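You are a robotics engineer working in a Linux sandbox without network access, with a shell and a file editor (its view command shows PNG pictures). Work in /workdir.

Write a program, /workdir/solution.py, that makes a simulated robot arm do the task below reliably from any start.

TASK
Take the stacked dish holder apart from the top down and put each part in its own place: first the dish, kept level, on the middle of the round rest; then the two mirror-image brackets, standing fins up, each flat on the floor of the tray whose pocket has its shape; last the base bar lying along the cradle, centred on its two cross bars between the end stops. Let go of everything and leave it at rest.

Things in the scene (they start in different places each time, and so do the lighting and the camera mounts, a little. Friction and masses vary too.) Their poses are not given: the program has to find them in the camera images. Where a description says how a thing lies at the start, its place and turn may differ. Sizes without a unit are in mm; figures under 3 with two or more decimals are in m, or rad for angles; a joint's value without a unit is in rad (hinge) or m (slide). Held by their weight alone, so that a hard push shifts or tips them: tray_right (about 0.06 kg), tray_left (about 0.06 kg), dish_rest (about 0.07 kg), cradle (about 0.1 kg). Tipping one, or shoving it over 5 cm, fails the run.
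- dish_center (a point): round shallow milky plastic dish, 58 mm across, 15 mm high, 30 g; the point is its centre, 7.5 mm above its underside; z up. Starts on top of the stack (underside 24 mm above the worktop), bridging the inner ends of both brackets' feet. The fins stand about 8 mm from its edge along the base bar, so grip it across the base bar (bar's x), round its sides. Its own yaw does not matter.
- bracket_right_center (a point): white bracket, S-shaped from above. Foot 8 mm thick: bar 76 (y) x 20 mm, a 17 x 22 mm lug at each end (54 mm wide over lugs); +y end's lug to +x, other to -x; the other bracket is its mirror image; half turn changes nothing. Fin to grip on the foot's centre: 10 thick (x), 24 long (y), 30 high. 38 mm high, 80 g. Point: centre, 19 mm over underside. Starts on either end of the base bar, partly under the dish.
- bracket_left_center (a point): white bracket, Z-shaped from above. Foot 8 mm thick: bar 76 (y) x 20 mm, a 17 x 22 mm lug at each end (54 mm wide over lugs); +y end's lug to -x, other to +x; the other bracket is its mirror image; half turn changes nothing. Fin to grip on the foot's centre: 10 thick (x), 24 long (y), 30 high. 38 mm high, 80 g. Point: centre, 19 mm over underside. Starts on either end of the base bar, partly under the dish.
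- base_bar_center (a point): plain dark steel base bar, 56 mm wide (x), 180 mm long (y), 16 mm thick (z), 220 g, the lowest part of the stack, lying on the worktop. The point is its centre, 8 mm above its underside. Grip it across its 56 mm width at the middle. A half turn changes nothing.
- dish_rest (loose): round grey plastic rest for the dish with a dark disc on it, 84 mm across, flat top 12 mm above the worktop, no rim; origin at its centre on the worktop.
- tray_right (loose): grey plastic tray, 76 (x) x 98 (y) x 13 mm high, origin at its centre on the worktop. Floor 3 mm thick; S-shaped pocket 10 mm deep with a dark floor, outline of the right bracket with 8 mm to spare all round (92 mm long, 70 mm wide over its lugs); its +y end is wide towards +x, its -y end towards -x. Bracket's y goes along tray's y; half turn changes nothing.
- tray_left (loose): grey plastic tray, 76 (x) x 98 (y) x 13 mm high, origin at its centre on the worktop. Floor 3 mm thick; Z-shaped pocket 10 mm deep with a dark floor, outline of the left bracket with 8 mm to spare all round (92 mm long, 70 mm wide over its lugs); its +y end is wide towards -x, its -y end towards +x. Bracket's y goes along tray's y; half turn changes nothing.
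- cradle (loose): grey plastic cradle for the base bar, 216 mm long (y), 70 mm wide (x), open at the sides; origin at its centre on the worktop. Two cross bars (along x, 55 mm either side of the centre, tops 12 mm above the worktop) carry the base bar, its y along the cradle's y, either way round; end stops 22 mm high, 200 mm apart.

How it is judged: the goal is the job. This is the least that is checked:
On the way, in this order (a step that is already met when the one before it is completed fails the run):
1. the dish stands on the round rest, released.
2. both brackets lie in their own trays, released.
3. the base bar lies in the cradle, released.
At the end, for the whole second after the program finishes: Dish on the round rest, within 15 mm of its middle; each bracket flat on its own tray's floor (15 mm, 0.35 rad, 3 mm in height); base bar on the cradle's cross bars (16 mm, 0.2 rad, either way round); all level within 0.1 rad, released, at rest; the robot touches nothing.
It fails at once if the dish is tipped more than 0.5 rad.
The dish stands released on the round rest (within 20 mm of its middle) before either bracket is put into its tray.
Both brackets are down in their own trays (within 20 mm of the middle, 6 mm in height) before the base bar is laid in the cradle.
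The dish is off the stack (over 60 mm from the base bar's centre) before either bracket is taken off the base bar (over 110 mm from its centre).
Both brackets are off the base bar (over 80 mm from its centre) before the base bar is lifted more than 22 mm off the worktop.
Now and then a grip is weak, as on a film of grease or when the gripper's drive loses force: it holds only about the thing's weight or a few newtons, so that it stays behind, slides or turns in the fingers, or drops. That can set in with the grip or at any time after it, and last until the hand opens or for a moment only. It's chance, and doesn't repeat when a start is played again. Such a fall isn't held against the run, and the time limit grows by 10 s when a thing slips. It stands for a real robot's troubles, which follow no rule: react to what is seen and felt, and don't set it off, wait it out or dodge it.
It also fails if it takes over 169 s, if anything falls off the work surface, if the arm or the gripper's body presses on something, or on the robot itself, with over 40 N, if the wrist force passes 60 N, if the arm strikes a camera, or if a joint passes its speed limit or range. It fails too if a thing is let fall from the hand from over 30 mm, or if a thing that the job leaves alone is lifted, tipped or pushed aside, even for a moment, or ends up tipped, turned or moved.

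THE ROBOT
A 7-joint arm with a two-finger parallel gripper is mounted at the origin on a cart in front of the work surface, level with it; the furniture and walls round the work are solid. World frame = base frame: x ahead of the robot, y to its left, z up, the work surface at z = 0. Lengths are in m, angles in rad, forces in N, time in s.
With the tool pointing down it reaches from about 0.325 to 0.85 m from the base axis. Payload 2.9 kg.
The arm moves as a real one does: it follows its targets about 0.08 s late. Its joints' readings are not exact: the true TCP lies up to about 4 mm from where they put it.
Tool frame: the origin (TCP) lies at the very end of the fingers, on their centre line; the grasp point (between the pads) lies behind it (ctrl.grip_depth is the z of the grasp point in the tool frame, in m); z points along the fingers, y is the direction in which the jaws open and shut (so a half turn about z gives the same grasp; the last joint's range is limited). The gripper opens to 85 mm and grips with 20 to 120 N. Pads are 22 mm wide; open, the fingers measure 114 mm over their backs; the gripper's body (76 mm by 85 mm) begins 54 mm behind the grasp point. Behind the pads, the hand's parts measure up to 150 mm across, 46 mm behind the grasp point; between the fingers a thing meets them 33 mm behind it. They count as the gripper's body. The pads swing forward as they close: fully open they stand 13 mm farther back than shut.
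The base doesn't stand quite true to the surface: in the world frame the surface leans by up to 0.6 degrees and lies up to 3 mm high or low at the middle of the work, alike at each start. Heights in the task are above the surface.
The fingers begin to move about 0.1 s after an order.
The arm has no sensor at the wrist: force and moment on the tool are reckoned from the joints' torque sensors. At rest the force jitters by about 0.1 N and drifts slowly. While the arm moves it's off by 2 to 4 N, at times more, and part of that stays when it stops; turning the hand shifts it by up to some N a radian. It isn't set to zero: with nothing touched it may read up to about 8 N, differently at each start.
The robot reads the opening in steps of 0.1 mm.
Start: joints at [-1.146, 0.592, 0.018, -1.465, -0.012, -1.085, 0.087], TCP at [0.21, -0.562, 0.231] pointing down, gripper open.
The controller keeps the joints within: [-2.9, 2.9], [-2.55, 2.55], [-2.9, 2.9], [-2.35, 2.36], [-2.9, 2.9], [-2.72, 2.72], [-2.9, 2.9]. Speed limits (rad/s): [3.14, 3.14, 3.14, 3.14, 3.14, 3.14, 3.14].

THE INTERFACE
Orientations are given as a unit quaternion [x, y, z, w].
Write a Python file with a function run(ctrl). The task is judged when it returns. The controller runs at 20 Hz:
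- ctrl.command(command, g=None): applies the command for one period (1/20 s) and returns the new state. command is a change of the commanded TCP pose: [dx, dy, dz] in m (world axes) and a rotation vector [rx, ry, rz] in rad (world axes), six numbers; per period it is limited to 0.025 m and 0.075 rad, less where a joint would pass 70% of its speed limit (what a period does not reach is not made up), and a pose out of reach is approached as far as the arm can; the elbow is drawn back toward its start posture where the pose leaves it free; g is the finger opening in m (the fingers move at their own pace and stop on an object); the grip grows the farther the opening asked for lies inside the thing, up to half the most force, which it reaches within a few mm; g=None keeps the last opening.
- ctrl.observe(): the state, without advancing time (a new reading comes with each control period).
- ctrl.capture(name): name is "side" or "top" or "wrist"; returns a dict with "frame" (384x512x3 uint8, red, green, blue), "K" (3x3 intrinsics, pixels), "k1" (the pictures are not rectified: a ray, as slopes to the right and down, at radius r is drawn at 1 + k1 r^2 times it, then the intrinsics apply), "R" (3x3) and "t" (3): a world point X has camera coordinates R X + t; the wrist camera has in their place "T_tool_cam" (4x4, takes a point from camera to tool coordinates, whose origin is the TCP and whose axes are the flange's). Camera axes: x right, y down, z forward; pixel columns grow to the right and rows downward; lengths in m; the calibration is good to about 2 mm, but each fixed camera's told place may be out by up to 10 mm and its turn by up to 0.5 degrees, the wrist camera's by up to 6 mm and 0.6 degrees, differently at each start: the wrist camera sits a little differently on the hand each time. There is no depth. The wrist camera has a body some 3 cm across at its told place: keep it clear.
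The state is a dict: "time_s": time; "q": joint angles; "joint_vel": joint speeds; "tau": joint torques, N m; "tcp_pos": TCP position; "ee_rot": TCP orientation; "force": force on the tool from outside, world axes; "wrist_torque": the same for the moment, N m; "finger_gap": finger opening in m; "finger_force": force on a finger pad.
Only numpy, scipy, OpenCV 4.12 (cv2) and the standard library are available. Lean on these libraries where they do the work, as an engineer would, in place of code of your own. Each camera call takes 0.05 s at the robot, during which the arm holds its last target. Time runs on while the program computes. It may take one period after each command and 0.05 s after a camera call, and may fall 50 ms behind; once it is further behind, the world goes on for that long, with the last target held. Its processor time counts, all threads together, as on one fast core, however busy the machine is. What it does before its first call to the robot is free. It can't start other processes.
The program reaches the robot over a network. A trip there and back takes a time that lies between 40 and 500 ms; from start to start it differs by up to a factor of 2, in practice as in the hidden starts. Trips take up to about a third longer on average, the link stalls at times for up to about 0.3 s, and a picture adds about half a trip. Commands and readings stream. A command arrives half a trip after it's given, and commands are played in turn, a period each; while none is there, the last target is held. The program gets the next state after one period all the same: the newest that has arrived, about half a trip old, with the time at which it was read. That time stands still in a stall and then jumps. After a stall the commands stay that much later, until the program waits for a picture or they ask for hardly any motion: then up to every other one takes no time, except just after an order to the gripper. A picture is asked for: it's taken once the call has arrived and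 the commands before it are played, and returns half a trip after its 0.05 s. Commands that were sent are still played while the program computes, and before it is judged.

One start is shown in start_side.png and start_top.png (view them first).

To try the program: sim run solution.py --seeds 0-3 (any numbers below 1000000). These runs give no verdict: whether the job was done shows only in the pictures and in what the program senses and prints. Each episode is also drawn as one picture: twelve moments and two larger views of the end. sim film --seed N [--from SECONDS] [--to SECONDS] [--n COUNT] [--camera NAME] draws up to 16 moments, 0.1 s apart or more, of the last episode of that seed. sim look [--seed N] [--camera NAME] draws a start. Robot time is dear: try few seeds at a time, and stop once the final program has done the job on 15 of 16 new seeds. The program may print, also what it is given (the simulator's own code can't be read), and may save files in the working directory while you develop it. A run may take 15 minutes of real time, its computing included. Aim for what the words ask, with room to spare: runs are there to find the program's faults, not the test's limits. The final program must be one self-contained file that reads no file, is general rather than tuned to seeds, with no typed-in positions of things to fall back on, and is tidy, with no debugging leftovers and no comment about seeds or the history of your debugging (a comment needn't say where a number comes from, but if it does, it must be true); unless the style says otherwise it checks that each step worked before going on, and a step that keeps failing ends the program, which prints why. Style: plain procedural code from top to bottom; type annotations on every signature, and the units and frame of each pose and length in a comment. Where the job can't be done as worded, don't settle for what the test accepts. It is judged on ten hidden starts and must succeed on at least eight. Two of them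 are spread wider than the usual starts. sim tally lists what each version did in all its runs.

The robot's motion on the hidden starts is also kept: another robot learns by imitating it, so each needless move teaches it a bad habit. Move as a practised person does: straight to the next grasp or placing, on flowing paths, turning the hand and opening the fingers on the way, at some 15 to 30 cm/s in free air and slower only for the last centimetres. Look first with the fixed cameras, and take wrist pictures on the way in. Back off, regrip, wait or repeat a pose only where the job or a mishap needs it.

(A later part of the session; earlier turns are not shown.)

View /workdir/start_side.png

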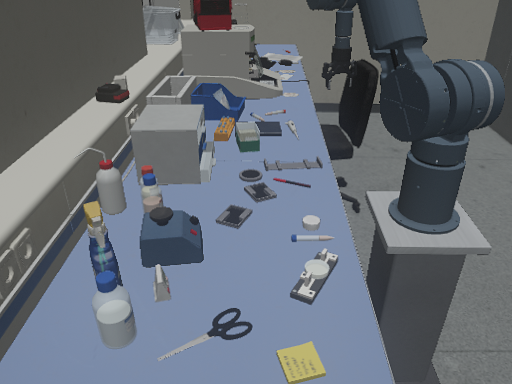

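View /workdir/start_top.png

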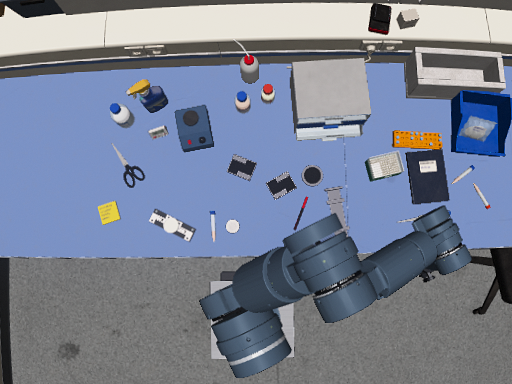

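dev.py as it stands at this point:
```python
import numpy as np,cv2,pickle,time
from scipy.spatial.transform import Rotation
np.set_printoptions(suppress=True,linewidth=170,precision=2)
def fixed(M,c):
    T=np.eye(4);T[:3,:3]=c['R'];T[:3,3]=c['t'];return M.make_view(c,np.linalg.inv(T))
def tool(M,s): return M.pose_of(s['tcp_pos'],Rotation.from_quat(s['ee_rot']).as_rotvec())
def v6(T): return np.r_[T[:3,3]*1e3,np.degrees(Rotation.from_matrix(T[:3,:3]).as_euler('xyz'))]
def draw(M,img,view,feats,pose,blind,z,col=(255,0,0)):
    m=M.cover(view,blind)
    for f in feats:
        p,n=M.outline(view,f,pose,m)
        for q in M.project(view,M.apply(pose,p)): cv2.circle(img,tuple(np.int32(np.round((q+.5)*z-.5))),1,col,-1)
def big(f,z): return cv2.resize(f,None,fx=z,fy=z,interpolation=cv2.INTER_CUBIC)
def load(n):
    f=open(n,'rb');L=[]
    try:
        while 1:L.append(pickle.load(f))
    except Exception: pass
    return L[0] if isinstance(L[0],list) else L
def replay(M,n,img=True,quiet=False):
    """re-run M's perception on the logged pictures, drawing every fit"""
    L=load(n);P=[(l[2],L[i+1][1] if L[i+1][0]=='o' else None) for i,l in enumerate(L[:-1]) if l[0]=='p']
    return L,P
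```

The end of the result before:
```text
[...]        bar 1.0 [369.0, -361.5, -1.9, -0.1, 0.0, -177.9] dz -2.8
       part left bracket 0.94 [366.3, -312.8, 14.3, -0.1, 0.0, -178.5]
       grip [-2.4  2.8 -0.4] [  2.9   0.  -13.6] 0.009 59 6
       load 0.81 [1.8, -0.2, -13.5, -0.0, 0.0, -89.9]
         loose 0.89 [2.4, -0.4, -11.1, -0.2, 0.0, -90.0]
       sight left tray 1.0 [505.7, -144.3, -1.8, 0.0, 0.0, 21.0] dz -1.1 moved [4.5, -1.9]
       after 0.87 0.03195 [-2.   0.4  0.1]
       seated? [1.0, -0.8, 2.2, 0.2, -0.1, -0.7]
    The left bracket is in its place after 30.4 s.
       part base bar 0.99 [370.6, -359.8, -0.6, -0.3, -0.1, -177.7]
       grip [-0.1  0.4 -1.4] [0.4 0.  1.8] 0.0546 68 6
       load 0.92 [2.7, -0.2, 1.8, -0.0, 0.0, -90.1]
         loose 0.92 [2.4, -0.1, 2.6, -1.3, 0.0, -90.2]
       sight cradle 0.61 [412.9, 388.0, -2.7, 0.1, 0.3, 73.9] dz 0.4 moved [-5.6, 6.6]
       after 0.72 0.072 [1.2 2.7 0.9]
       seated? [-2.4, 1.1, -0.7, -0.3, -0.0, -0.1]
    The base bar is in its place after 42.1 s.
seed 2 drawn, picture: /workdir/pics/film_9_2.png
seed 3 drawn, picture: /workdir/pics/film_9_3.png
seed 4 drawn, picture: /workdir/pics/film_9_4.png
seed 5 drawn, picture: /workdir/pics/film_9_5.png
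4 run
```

```bash
cd /workdir; cat > t11.py <<'E'
from dev import *
import sys
def table(n):
    L=load(n);c=None;R=[]
    for l in L:
        if l[0]=='o':
            if c is None:c=l[1]['tcp_pos'].copy()
            R.append((c.copy(),l[1],'PIC'))
        if l[0]=='c': c=c+l[1][:3];R.append((c.copy(),l[3],l[2]))
    return R
if __name__=='__main__':
  for n in sys.argv[1:2]:
    R=table(n)
    if len(sys.argv)>2:
        for c,s,g in R:
            if float(sys.argv[2])<s['time_s']<float(sys.argv[3]):print('%.2f'%s['time_s'],c*1e3,s['tcp_pos']*1e3,s['force'].round(1),g,round(s['finger_gap']*1e3,1),round(s['finger_force']))
    else:
        f0=np.median([s['force'] for c,s,g in R],0);last=-9
        print(n,[(round(s['time_s'],2),round(np.linalg.norm(s['force']-f0))) for c,s,g in R if np.linalg.norm(s['force']-f0)>17])
E
for i in 1 2 3 4; do python3 t11.py data/r00$i.pkl; done; python3 t11.py data/r002.pkl 5.6 8.3;echo;  python3 t11.py data/r002.pkl 24.3 26.5
python3 -c "
from dev import *
I=[]
for i in (1,2,3,4):
    L,P=replay(None,f'data/r00{i}.pkl');I.append(np.vstack([P[-2][0]['frame'],P[-1][0]['frame'],P[1][0]['frame']]))
cv2.imwrite('m.png',np.hstack(I)[...,::-1])"
```

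View /workdir/m.png

View /workdir/pics/film_9_2.png

```text
data/r001.pkl [(7.77, 23), (25.02, 19), (25.07, 22), (25.12, 26), (25.17, 29), (25.22, 26), (33.31, 35), (33.47, 18), (33.51, 20), (33.56, 23), (33.62, 27), (33.66, 30), (33.71, 33), (33.77, 31)]
data/r002.pkl [(25.7, 18), (25.74, 23), (25.79, 31), (41.38, 23), (41.42, 26), (41.48, 28), (41.52, 34), (41.58, 39), (41.62, 44), (41.67, 49), (41.73, 44), (41.77, 25)]
data/r003.pkl [(6.09, 20), (15.02, 24), (23.47, 30), (32.77, 34), (32.92, 19), (32.98, 19), (33.02, 22), (33.08, 25), (33.12, 27), (33.17, 30), (33.23, 32), (33.27, 33), (33.33, 31)]
data/r004.pkl [(5.37, 25), (35.13, 26)]
5.61 [491.5  266.91  78.91] [498.24 271.87  95.04] [-0.4  1.  -3.1] None 78.0 0
5.66 [490.69 266.39  72.07] [497.43 271.17  94.67] [ 0.2  0.8 -3. ] None 78.0 0
5.71 [490.54 266.31  64.67] [496.87 270.45  93.92] [ 0.5 -0.4 -1.5] None 78.0 0
5.77 [490.49 266.34  57.17] [496.44 269.99  90.64] [ 0.9 -0.3 -0.4] None 78.0 0
5.81 [490.49 266.21  49.83] [494.86 269.09  86.14] [-0.   0.3 -1.9] None 78.0 0
5.86 [490.1  266.02  42.99] [492.27 267.62  79.12] [ 0.2 -0.2 -2.6] None 78.0 0
5.92 [489.93 265.91  37.14] [490.21 266.49  69.69] [-1.7  0.9 -2.5] None 78.0 0
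5.96 [489.96 265.91  32.65] [489.57 266.29  62.46] [-0.5  0.6 -2.4] None 78.0 0
6.01 [490.06 265.93  29.55] [489.12 266.25  53.74] [ 0.4  1.8 -3.2] None 78.0 0
6.06 [490.21 265.96  27.52] [488.6  265.98  45.48] [ 0.7  0.6 -3.6] None 78.0 0
6.12 [490.36 265.97  26.09] [487.65 265.3   37.08] [-0.4  0.  -2.7] None 78.0 0
6.16 [490.6  266.07  24.87] [487.13 264.88  32.35] [ 0.2  0.4 -3.3] None 78.0 0
6.21 [490.88 266.21  23.71] [486.98 264.65  28.34] [ 0.  -0.4 -3.6] None 78.0 0
6.26 [491.17 266.38  22.54] [486.97 264.52  25.96] [ 1.6 -1.  -3.8] None 78.0 0
6.31 [491.43 266.54  21.47] [487.   264.38  24.78] [ 1.7 -2.1 -3.9] None 78.0 0
6.36 [491.67 266.7   20.94] [487.2  264.34  24.29] [ 1.1 -1.7 -3.9] None 78.0 0
6.41 [491.88 266.85  20.66] [487.28 264.25  23.88] [ 1.  -0.8 -3.2] None 78.0 0
6.46 [492.09 267.02  20.54] [487.09 264.07  23.1 ] [-0.9 -0.4 -3.3] None 78.0 0
6.52 [492.34 267.22  20.46] [486.53 263.73  21.72] [-1.7 -1.4 -3.6] None 78.0 0
6.57 [492.68 267.46  20.44] [486.91 264.06  20.73] [-0.9 -0.6 -3.6] None 78.0 0
6.62 [492.94 267.64  20.49] [487.95 264.77  20.32] [-1.6  0.1 -4. ] None 78.0 0
6.66 [492.94 267.64  20.49] [488.87 265.4   20.23] [-1.1 -0.2 -3.7] 0.055 78.0 0
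6.71 [492.94 267.64  20.49] [489.84 266.08  20.26] [ 0.  -0.8 -4.8] 0.055 78.0 0
6.77 [492.94 267.64  20.49] [490.89 266.78  20.42] [ 0.9 -0.4 -4.5] 0.055 78.0 0
6.81 [492.94 267.64  20.49] [491.61 267.28  20.56] [ 0.8 -0.7 -3.7] 0.055 78.0 0
6.86 [492.94 267.64  20.49] [492.21 267.68  20.69] [-0.  -0.1 -3.5] 0.055 78.0 0
6.91 [492.94 267.64  20.49] [492.45 267.83  20.76] [-0.3  0.1 -3.9] 0.055 72.3 0
6.96 [492.94 267.64  20.49] [492.53 267.88  20.76] [-0.4  0.2 -3.7] 0.055 65.2 0
7.01 [492.94 267.64  20.49] [492.58 267.88  20.76] [-0.9  0.7  2.1] 0.055 58.0 7
7.06 [492.94 267.64  20.49] [493.63 268.39  21.72] [ 0.   0.2 -3.3] 0.055 56.2 63
7.11 [492.94 267.64  20.49] [493.58 268.4   21.35] [-2.9  0.6  8.5] 0.055 56.2 65
7.16 [492.94 267.64  20.6 ] [493.4  268.29  21.53] [-1.4 -0.3 -3.4] None 56.2 63
7.21 [492.94 267.64  21.12] [493.41 268.32  21.43] [-1.5  0.2 -1.3] None 56.2 63
7.26 [492.94 267.64  22.44] [493.5  268.32  21.34] [-2.3  0.5  2.1] None 56.2 65
7.31 [492.94 267.64  24.92] [493.23 268.31  20.87] [-1.3 -0.1 -2.1] None 57.6 16
7.36 [492.94 267.64  28.76] [492.89 268.25  20.37] [-1.   1.6 -3.8] None 57.9 3
7.41 [492.94 267.64  33.98] [492.83 268.24  20.42] [-0.5  1.6 -3.7] None 57.9 1
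7.46 [492.94 267.64  40.36] [492.23 267.8   20.78] [-0.9  1.5 -4.5] None 58.0 1
7.51 [492.94 267.64  47.42] [490.98 266.92  21.02] [-0.6  0.9 -4.8] None 58.0 1
7.56 [492.33 267.25  54.5 ] [489.25 265.82  21.31] [-0.7  0.2 -4.2] None 58.0 1
7.61 [491.98 266.68  60.89] [487.42 264.79  23.37] [ 0.2 -0.3 -6.2] None 58.0 1
7.66 [492.04 265.64  66.11] [487.09 264.56  28.87] [ 0.5 -1.1 -8.6] None 58.0 0
7.71 [492.65 263.82  69.97] [488.08 265.    37.01] [ 0.4 -0.2 -7. ] None 57.1 0
7.76 [493.97 260.92  72.45] [489.5  265.7   46.46] [-2.   0.2 -4.5] None 55.0 0
7.82 [495.34 258.55  74.57] [490.84 266.32  57.55] [-0.9  0.1 -4.3] None 55.0 0
7.86 [496.48 256.57  76.34] [491.62 266.42  64.45] [-0.8 -0.3 -4.2] None 55.0 0
7.91 [497.39 254.99  77.76] [492.3  265.95  70.79] [ 0.2 -1.3 -4.7] None 55.0 0
7.96 [498.07 253.8   78.82] [492.44 265.6   74.78] [-1.3 -0.1 -2.7] None 55.0 0
8.01 [498.52 253.01  79.53] [492.54 264.72  76.68] [ 0.7  0.7 -3.7] None 55.0 0
8.05 [498.75 252.62  79.88] [493.09 262.38  77.3 ] [ 0.4  2.9 -3.5] None 55.0 0
8.10 [498.75 252.62  79.88] [493.94 259.05  77.63] [-0.5  0.5 -3.2] None 55.0 0
8.16 [498.43 252.69  79.99] [494.91 255.87  78.02] [-1.1  0.5 -3.9] 0.078 55.0 0
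8.20 [497.78 253.4   80.51] [495.63 254.24  78.4 ] [-0.3  1.3 -4.9] 0.078 55.0 0
8.26 [496.58 255.1   81.8 ] [496.42 252.84  78.93] [-1.4  1.2 -4.9] 0.078 55.0 0

24.34 [ 577.99 -108.63   83.63] [ 575.24 -108.85   88.44] [-0.2 -2.6 -3.7] None 8.8 59
24.40 [ 578.51 -108.58   79.28] [ 574.55 -108.83   87.91] [ 0.3 -2.8 -4.3] None 8.8 59
24.44 [ 579.   -108.56   73.63] [ 573.92 -108.65   87.24] [ 0.9 -2.  -4.1] None 8.8 59
24.49 [ 579.45 -108.57   67.06] [ 573.92 -108.46   86.37] [-0.4 -1.4 -4.5] None 8.8 59
24.54 [ 579.82 -108.61   59.95] [ 575.18 -108.63   85.47] [-0.4 -2.1 -2.7] None 8.8 59
24.59 [ 579.98 -108.61   52.49] [ 576.61 -108.74   84.3 ] [-0.5 -1.7 -3.2] None 8.8 59
24.64 [ 579.93 -108.6    45.17] [ 578.6  -108.78   82.92] [-1.6 -2.3 -2.5] None 8.8 59
24.69 [ 579.68 -108.57   38.37] [ 581.   -109.06   80.2 ] [-0.9 -2.5 -2.3] None 8.8 59
24.74 [ 579.17 -108.5    32.54] [ 582.15 -109.2    74.24] [-1.1 -1.  -2.2] None 8.8 59
24.79 [ 578.57 -108.42   28.06] [ 581.73 -109.03   65.74] [-0.2 -2.3 -3. ] None 8.8 59
24.84 [ 578.19 -108.38   24.98] [ 580.67 -108.79   56.33] [-0.3 -0.3 -3.5] None 8.8 59
24.89 [ 578.08 -108.38   22.96] [ 579.31 -108.63   46.87] [ 1.5 -2.1 -4.6] None 8.8 59
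24.93 [ 578.21 -108.41   21.52] [ 578.1  -108.56   39.55] [-1.1 -1.8 -4.4] None 8.8 59
24.98 [ 578.46 -108.44   20.31] [ 576.75 -108.55   32.14] [-0.5 -1.2 -4.5] None 8.8 59
25.04 [ 578.81 -108.46   19.14] [ 575.5  -108.56   25.88] [-1.1 -1.1 -5.9] None 8.8 59
25.06 [ 579.19 -108.46   17.97] [ 575.26 -108.57   24.6 ] [-0.9 -0.9 -6.1] None 8.8 59
25.06 [ 579.5  -108.45   16.9 ] [ 575.26 -108.57   24.6 ] [-0.9 -0.9 -6.1] None 8.8 59
25.19 [ 579.5  -108.45   16.13] [ 576.24 -108.91   20.87] [-0.4 -1.5 -5.3] None 8.8 59
25.24 [ 579.62 -108.4    15.74] [ 577.41 -109.09   20.68] [-0.7 -1.3 -4.8] None 8.8 59
25.29 [ 579.58 -108.33   15.48] [ 578.12 -109.08   20.18] [-1.1 -0.8 -6.2] None 8.8 59
25.34 [ 579.49 -108.28   15.25] [ 578.37 -108.94   19.85] [-1.4 -1.4 -6.2] None 8.8 59
25.39 [ 579.44 -108.25   14.93] [ 579.32 -108.94   19.7 ] [-1.8 -1.7 -4.4] None 8.8 59
25.44 [ 579.3  -108.23   14.52] [ 579.98 -109.04   18.79] [-2.2 -1.3 -4. ] None 8.8 59
25.49 [ 579.08 -108.2    14.19] [ 579.38 -108.9    17.29] [-2.  -2.  -2.8] None 8.8 59
25.54 [ 579.08 -108.2    14.19] [ 578.41 -108.68   16.1 ] [-1.2 -2.6 -2.6] 0.032 8.8 59
25.59 [ 579.08 -108.2    14.19] [ 578.17 -108.6    15.62] [-0.2 -1.3  1.8] 0.032 8.8 60
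25.64 [ 579.08 -108.2    14.19] [ 578.23 -108.67   15.58] [-0.7 -0.6  3.8] 0.032 8.8 60
25.70 [ 579.08 -108.2    14.19] [ 578.42 -108.75   15.34] [-1.5  0.6 13.8] None 8.8 62
25.74 [ 579.08 -108.2    14.19] [ 578.47 -108.85   15.32] [-1.9  2.3 19.1] None 8.8 63
25.79 [ 579.08 -108.2    14.19] [ 578.48 -108.86   15.3 ] [-2.7  3.4 26.5] None 8.8 64
26.11 [ 579.08 -108.2    14.19] [ 575.86 -108.61   10.99] [ 1.7 -3.  -3.8] PIC 31.9 0
26.18 [ 579.08 -108.2    14.3 ] [ 575.87 -108.57   11.14] [ 0.4 -3.4 -3.2] None 31.9 0
26.23 [ 579.08 -108.2    14.79] [ 575.59 -108.46   10.77] [ 0.9 -1.8  1.7] None 31.9 3
26.27 [ 579.08 -108.2    16.03] [ 575.78 -108.54   11.06] [-0.3 -2.9 -4.3] None 31.9 0
26.32 [ 579.08 -108.2    18.37] [ 575.82 -108.54   11.19] [-0.8 -3.  -5.4] None 31.9 0
26.38 [ 579.08 -108.2    22.01] [ 576.2  -108.49   11.87] [-1.5 -3.4 -4.9] None 31.9 0
26.43 [ 579.08 -108.2    26.94] [ 576.91 -108.46   12.98] [-0.7 -2.5 -5. ] None 31.9 0
26.48 [ 579.08 -108.2    32.97] [ 577.14 -108.51   14.14] [-0.7 -2.2 -5.9] None 31.9 0
```

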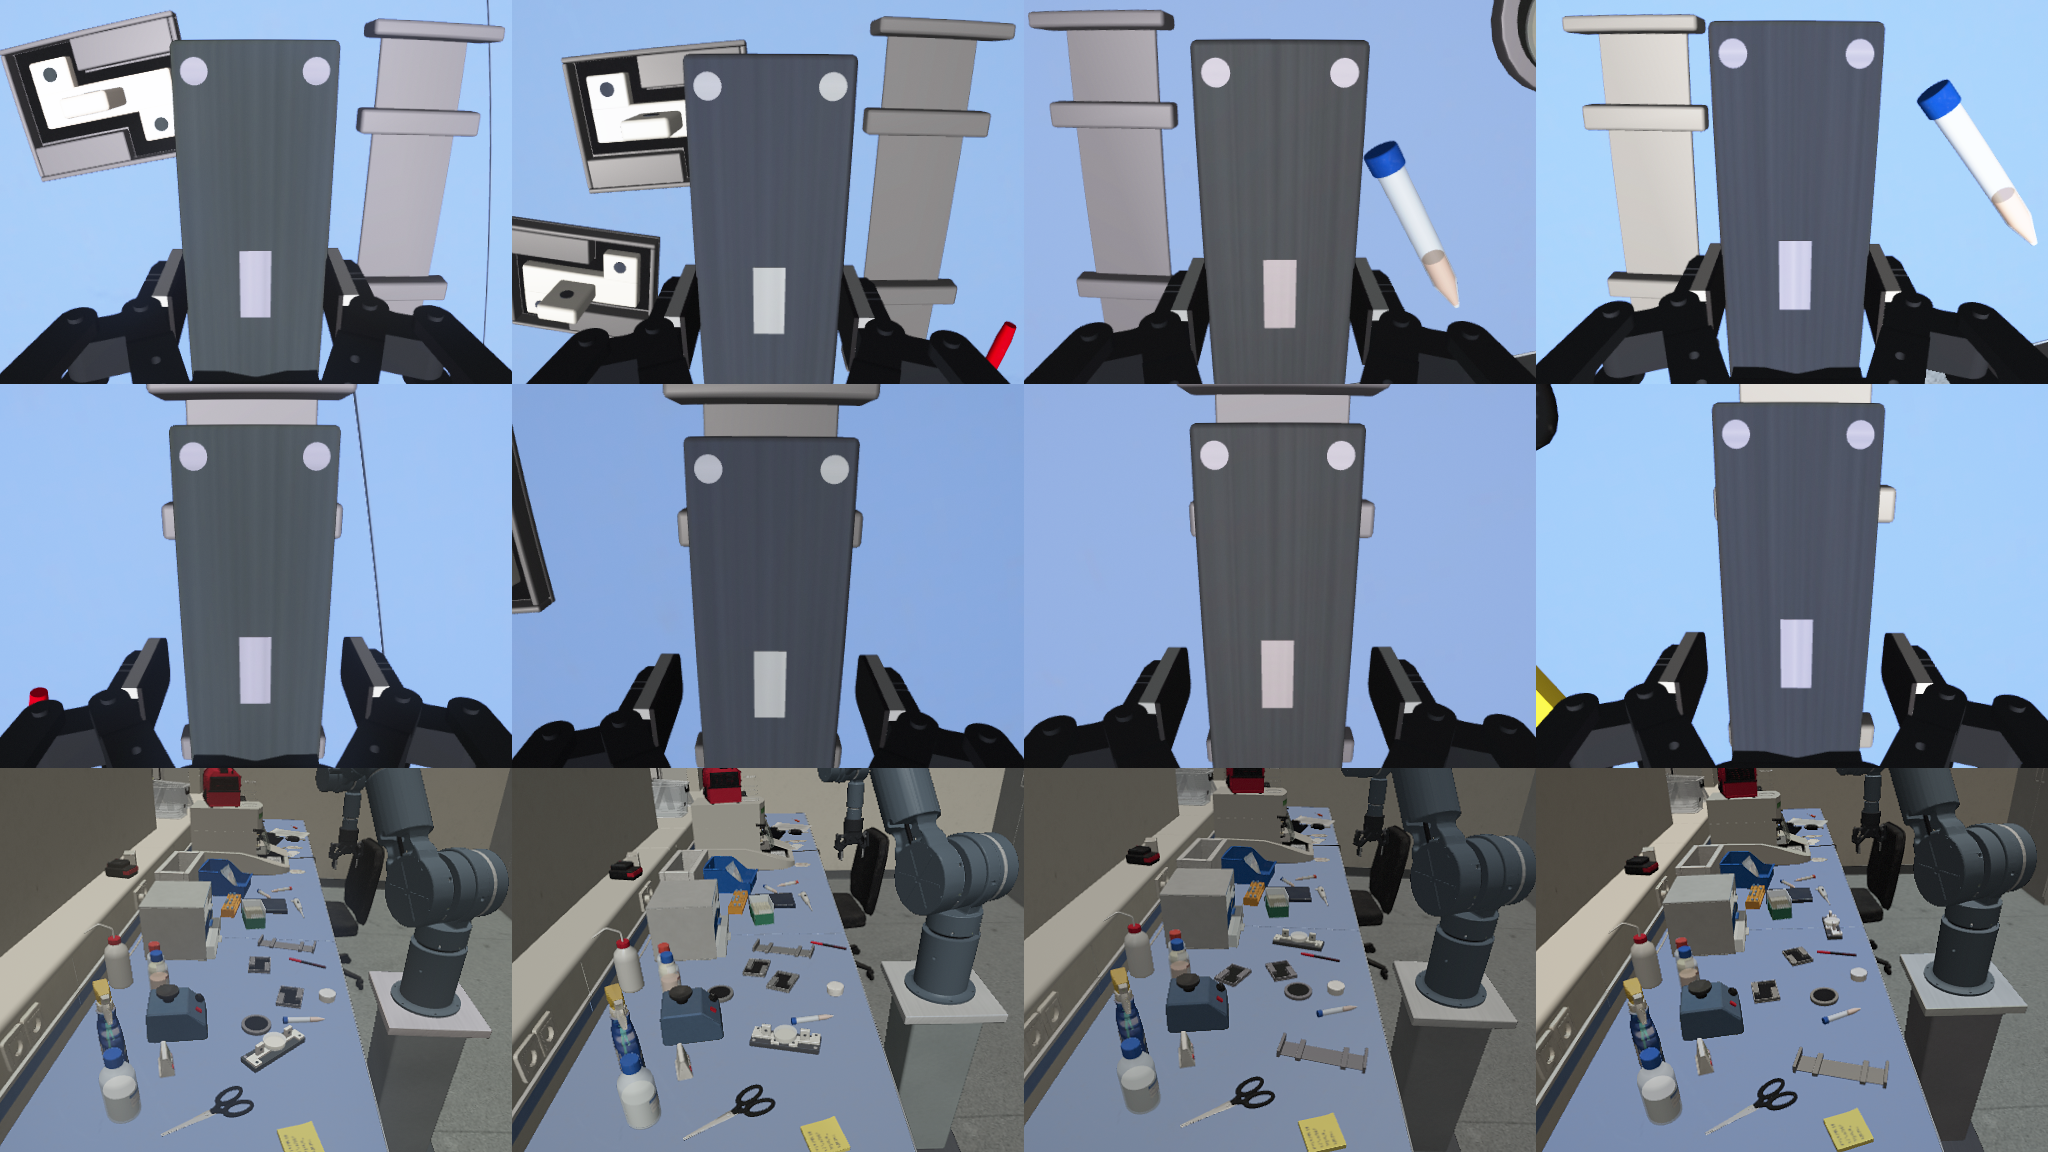

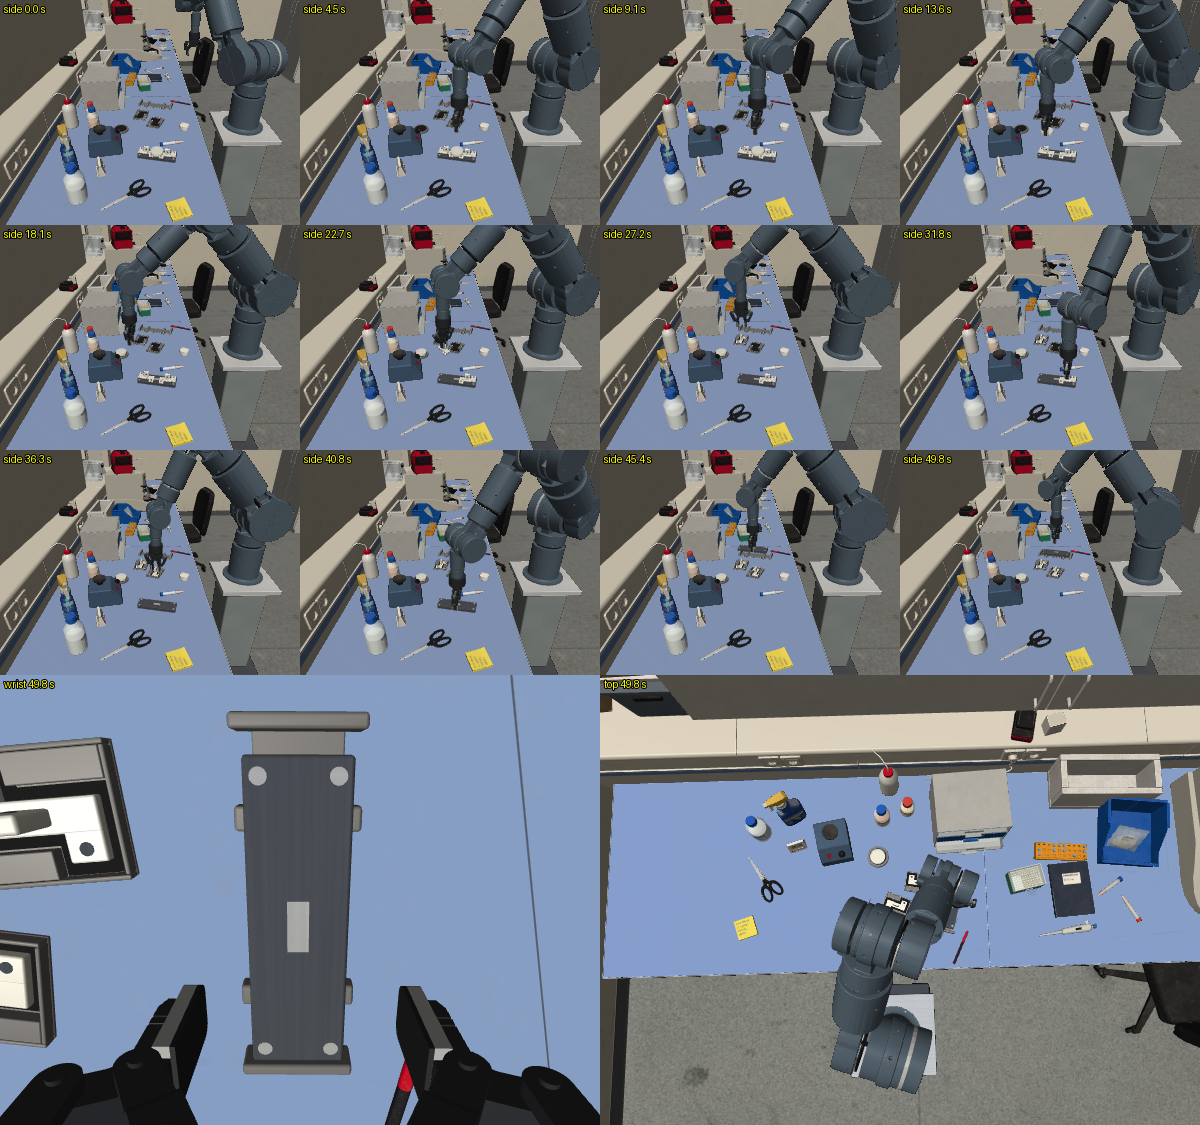

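```bash
cd /workdir; python3 t11.py data/r002.pkl 40.7 42.0; python3 t11.py data/r003.pkl 32.2 33.5
cat > t12.py <<'E'
from t11 import *
import sys
for n in sys.argv[1:]:
    R=[r for r in table(n)];C=np.array([r[0] for r in R]);X=np.array([r[1]['tcp_pos'] for r in R])
    for k in range(5,len(R)-12):
        if R[k][2] not in(None,'PIC') and R[k-1][2] is None and C[k,2]<.035:
            j=k
            while X[j,2]<C[k,2]+.011:j-=1
            i=k
            while C[i,2]<C[k,2]+.011:i-=1
            print(n,R[k][2],'lag',j-i,'entry',(X[j]-C[i])[:2]*1e3,'end',(X[k+j-i]-C[k])*1e3,'+.2',(X[k+j-i+4]-C[k])*1e3)
A=np.array([[1,.4,.36],[1,.58,.05],[1,.42,-.02],[1,.56,-.26]]);print(np.linalg.lstsq(A,[-2.9,-2.05,-1,-.85]))
E
python3 t12.py data/r00[1-4].pkl
```

```text
40.73 [489.47 266.69  -3.63] [488.98 266.51   1.33] [-1.8 -0.2 -3.8] None 72.0 0
40.78 [489.35 266.63  -4.05] [489.28 266.88   0.31] [-0.6  0.8 -3.6] None 72.0 0
40.83 [489.23 266.54  -4.41] [489.01 266.81  -0.98] [-0.9  0.7 -3.4] None 72.0 0
40.88 [489.18 266.49  -4.65] [488.71 266.65  -1.92] [-0.7  0.8 -3.1] None 72.0 0
40.92 [489.18 266.49  -4.65] [488.49 266.5   -2.7 ] [-0.1  1.6 -3.8] 0.053 72.0 0
40.98 [489.18 266.49  -4.65] [488.32 266.38  -3.27] [ 0.7  1.1 -4.2] 0.053 72.0 0
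41.03 [489.18 266.49  -4.65] [488.18 266.26  -3.79] [ 0.7  0.5 -3.8] 0.053 72.0 0
41.08 [489.18 266.49  -4.65] [488.06 266.15  -4.16] [ 0.8 -0.1 -3.1] 0.053 72.0 0
41.13 [489.18 266.49  -4.65] [487.78 265.93  -4.73] [ 0.1 -0.4 -3. ] 0.053 72.0 0
41.17 [489.18 266.49  -4.65] [487.63 265.82  -4.99] [ 0.1 -0.4 -3.3] 0.053 71.4 0
41.23 [489.18 266.49  -4.65] [487.44 265.67  -5.36] [ 0.4  0.6 -2.4] 0.053 63.9 0
41.27 [489.18 266.49  -4.65] [487.43 265.75  -5.65] [ 0.3  0.4 -2.9] 0.053 56.5 0
41.33 [489.18 266.49  -4.65] [488.38 266.21  -4.92] [ 1.9  1.  -4.1] 0.053 54.4 65
41.38 [489.18 266.49  -4.65] [488.4  266.12  -5.26] [-1.5  3.4 19. ] 0.053 54.6 68
41.42 [489.18 266.49  -4.53] [488.4  266.12  -5.27] [-3.3  3.2 21.7] None 54.6 68
41.48 [489.18 266.49  -4.  ] [488.4  266.12  -5.27] [-3.2  3.6 23.6] None 54.6 68
41.52 [489.18 266.49  -2.65] [488.4  266.12  -5.29] [-4.1  3.8 29.6] None 54.6 69
41.58 [489.18 266.49  -0.11] [488.4  266.11  -5.31] [-4.8  4.3 34.8] None 54.6 69
41.62 [489.18 266.49   3.84] [488.4  266.11  -5.32] [-5.8  4.7 39.4] None 54.6 70
41.67 [489.18 266.49   9.19] [488.4  266.1   -5.33] [-6.6  5.3 44.1] None 54.6 71
41.73 [489.18 266.49  15.72] [488.4  266.11  -5.31] [-5.5  4.9 39.2] None 54.6 70
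41.77 [489.18 266.49  23.08] [488.39 266.11  -5.25] [-1.3  4.4 20.2] None 54.6 68
41.83 [489.18 266.49  30.85] [487.36 265.29  -5.08] [ 0.4  0.6 -6.1] None 54.4 65
41.87 [489.18 266.49  38.74] [486.19 264.41  -4.53] [-2.3 -1.1 -9.1] None 54.4 65
41.92 [489.18 266.49  46.52] [487.08 264.8   -0.31] [-0.   1.9 -9.6] None 54.4 65
41.98 [489.18 266.49  53.87] [486.5  264.94   7.73] [-1.7  0.1 -8.8] None 54.4 65
32.22 [ 480.24 -235.88   -1.74] [ 476.38 -235.42    3.84] [-0.4  0.9  0.5] None 72.0 0
32.27 [ 480.44 -235.99   -2.13] [ 476.99 -235.33    2.66] [-1.1  0.6 -0.1] None 72.0 0
32.33 [ 480.56 -236.11   -2.02] [ 477.71 -235.36    2.18] [-1.3 -0.2  0.1] None 72.0 0
32.38 [ 480.56 -236.11   -2.02] [ 478.34 -235.73    1.73] [-1.3 -0.9  0.8] 0.053 72.0 0
32.42 [ 480.56 -236.11   -2.02] [ 478.77 -235.96    1.  ] [-1.3  0.1  1.3] 0.053 72.0 0
32.48 [ 480.56 -236.11   -2.02] [ 478.87 -235.95   -0.03] [-1.1 -0.2  1.1] 0.053 72.0 0
32.52 [ 480.56 -236.11   -2.02] [ 478.75 -235.89   -1.1 ] [-1.5 -0.7  0.8] 0.053 72.0 0
32.57 [ 480.56 -236.11   -2.02] [ 478.56 -235.86   -1.77] [-1.  -0.5  0.7] 0.053 72.0 0
32.62 [ 480.56 -236.11   -2.02] [ 478.44 -235.93   -2.13] [-0.7 -0.9  0.8] 0.053 72.0 0
32.66 [ 480.56 -236.11   -2.02] [ 478.58 -236.1    -2.08] [-0.8 -0.5  1. ] 0.053 70.6 0
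32.73 [ 480.56 -236.11   -2.02] [ 478.79 -236.28   -2.08] [-0.4 -0.2  1.6] 0.053 61.5 0
32.77 [ 480.56 -236.11   -2.02] [ 478.71 -236.34   -2.18] [ 0.6  4.7 34.2] 0.053 55.5 19
32.82 [ 480.56 -236.11   -2.02] [ 479.75 -236.87   -1.46] [-0.4  0.3  0.8] 0.053 54.4 64
32.88 [ 480.56 -236.11   -2.02] [ 480.01 -236.98   -1.75] [ 2.5  1.  13.9] 0.053 54.4 66
32.92 [ 480.56 -236.11   -1.91] [ 480.01 -236.98   -1.76] [ 0.3  2.7 18.4] None 54.4 67
32.98 [ 480.56 -236.11   -1.4 ] [ 480.01 -236.98   -1.76] [ 0.1  3.  18.9] None 54.4 66
33.02 [ 480.56 -236.11   -0.08] [ 480.01 -236.99   -1.77] [-0.5  4.2 21.1] None 54.4 67
33.08 [ 480.56 -236.11    2.38] [ 480.01 -236.99   -1.77] [-1.3  5.1 24.4] None 54.4 67
33.12 [ 480.56 -236.11    6.21] [ 480.01 -236.99   -1.78] [-2.1  5.9 26.7] None 54.4 67
33.17 [ 480.56 -236.11   11.4 ] [ 480.01 -237.     -1.79] [-2.6  6.4 28.7] None 54.4 68
33.23 [ 480.56 -236.11   17.74] [ 480.01 -237.     -1.79] [-3.1  7.4 30.6] None 54.4 68
33.27 [ 480.56 -236.11   24.87] [ 480.01 -237.01   -1.8 ] [-3.4  8.2 32.2] None 54.4 68
33.33 [ 480.56 -236.11   32.41] [ 479.99 -237.01   -1.79] [-1.7  7.5 29.7] None 54.4 68
33.38 [ 480.56 -236.11   40.07] [ 480.   -237.     -1.66] [0.9 1.3 1.7] None 54.4 65
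33.42 [ 480.56 -236.11   47.61] [ 479.71 -237.23   -0.41] [ 0.4 -0.8 -4.1] None 54.4 64
33.47 [ 480.25 -236.11   54.78] [ 479.57 -237.25    3.19] [ 1.  -0.5 -4.9] None 54.4 64
data/r001.pkl 0.055 lag 3 entry [-3.27 -0.85] end [-1.46 -0.47  0.13] +.2 [0.21 0.55 1.35]
data/r001.pkl 0.078 lag 3 entry [-3.76 -1.1 ] end [-0.09  0.15  0.76] +.2 [-1.41 -0.43  0.09]
data/r001.pkl 0.007 lag 3 entry [-2.72 -1.06] end [-1.   -0.29  0.12] +.2 [-0.47  0.43  0.19]
data/r001.pkl 0.032 lag 3 entry [-2.92  0.3 ] end [-0.45 -0.64  1.06] +.2 [-0.74 -0.41  0.17]
data/r001.pkl 0.007 lag 3 entry [-3.   -1.53] end [-1.37 -0.43  0.15] +.2 [-1.58 -0.76 -0.6 ]
data/r001.pkl 0.032 lag 3 entry [2.6  0.76] end [-1.75 -0.44  0.24] +.2 [-3.95 -1.03 -0.29]
data/r001.pkl 0.053 lag 4 entry [-2.28 -1.14] end [-1.28 -0.45  0.15] +.2 [-0.6  -0.2   0.18]
data/r001.pkl 0.072 lag 7 entry [-0.44  0.57] end [-1.37 -0.4   0.04] +.2 [-1.43 -0.45  0.01]
data/r002.pkl 0.055 lag 4 entry [-2.83 -1.03] end [-0.73  0.04  0.2 ] +.2 [0.69 0.76 1.23]
data/r002.pkl 0.055 lag 4 entry [-2.04 -1.09] end [-4.28 -2.05 -1.  ] +.2 [-1.71 -0.06  0.41]
data/r002.pkl 0.078 lag 4 entry [-2.65  0.79] end [-4.47  1.09 -0.99] +.2 [-1.7  -1.05  0.18]
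data/r002.pkl 0.007 lag 3 entry [ 0.33 -0.93] end [-0.8  -0.26  0.46] +.2 [-0.94  0.13  0.42]
data/r002.pkl 0.032 lag 5 entry [-3.07 -0.15] end [-0.6  -0.66  1.11] +.2 [-3.3  -0.35 -3.13]
data/r002.pkl 0.007 lag 4 entry [-1.2  0.1] end [-4.66 -2.9  -0.6 ] +.2 [0.14 0.86 0.21]
data/r002.pkl 0.032 lag 6 entry [-3.9   0.01] end [-0.15 -0.18  0.17] +.2 [-0.2  -0.2   0.14]
data/r002.pkl 0.053 lag 4 entry [-2.39 -1.14] end [-1.4  -0.56 -0.08] +.2 [-0.79 -0.28 -0.28]
data/r002.pkl 0.072 lag 5 entry [-0.19 -0.55] end [-1.36 -0.23  0.45] +.2 [-1.71  0.34  0.05]
data/r003.pkl 0.055 lag 5 entry [ 0.27 -0.1 ] end [ 0.95 -1.09  0.29] +.2 [ 1.16 -1.42  1.24]
data/r003.pkl 0.078 lag 5 entry [-0.08 -0.17] end [-3.53 -0.86 -0.35] +.2 [-1.49  0.02 -0.03]
data/r003.pkl 0.007 lag 5 entry [-0.61 -0.48] end [-2.89  0.79 -0.5 ] +.2 [-2.53  0.91 -0.29]
data/r003.pkl 0.032 lag 5 entry [-2.25 -0.46] end [-1.22 -0.3   0.09] +.2 [-2.85 -0.56 -2.08]
data/r003.pkl 0.007 lag 5 entry [-0.48 -0.37] end [-1.71 -0.11 -0.04] +.2 [-2.61  0.09 -0.02]
data/r003.pkl 0.032 lag 5 entry [-3.99 -0.2 ] end [-1.36 -0.29 -0.15] +.2 [-0.52 -0.2   0.35]
data/r003.pkl 0.053 lag 5 entry [-2.13 -0.48] end [-2.12  0.18 -0.1 ] +.2 [-0.81 -0.76  0.56]
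data/r003.pkl 0.072 lag 5 entry [-2.54  2.67] end [-1.13 -0.17  0.35] +.2 [-1.65 -0.89 -0.54]
data/r004.pkl 0.055 lag 6 entry [-2.58  0.26] end [-2.74  0.27 -0.24] +.2 [-2.01 -0.46  0.48]
data/r004.pkl 0.078 lag 5 entry [-1.62  0.1 ] end [-1.57 -0.21  0.05] +.2 [-1.96 -0.45 -0.31]
data/r004.pkl 0.007 lag 5 entry [-0.44 -1.22] end [-1.27 -1.79  2.  ] +.2 [-1.49 -0.48  0.17]
data/r004.pkl 0.032 lag 5 entry [-2.04  0.67] end [-3.39 -0.69 -0.8 ] +.2 [-2.94 -0.7  -0.71]
data/r004.pkl 0.007 lag 6 entry [ 0.02 -0.78] end [-2.83  0.81 -0.46] +.2 [-2.43  1.03 -0.29]
data/r004.pkl 0.032 lag 6 entry [0.19 0.32] end [-2.2   0.44 -0.03] +.2 [-2.29  0.11  0.06]
data/r004.pkl 0.053 lag 6 entry [-2.34  0.07] end [-3.12  1.12 -0.11] +.2 [-2.16  0.25  0.44]
data/r004.pkl 0.072 lag 6 entry [-1.02 -0.52] end [-0.71  1.19  0.58] +.2 [-0.55  0.87  0.65]
(array([ 0.59, -4.38, -4.49]), array([0.08]), np.int32(3), array([2.23, 0.45, 0.11]))
```

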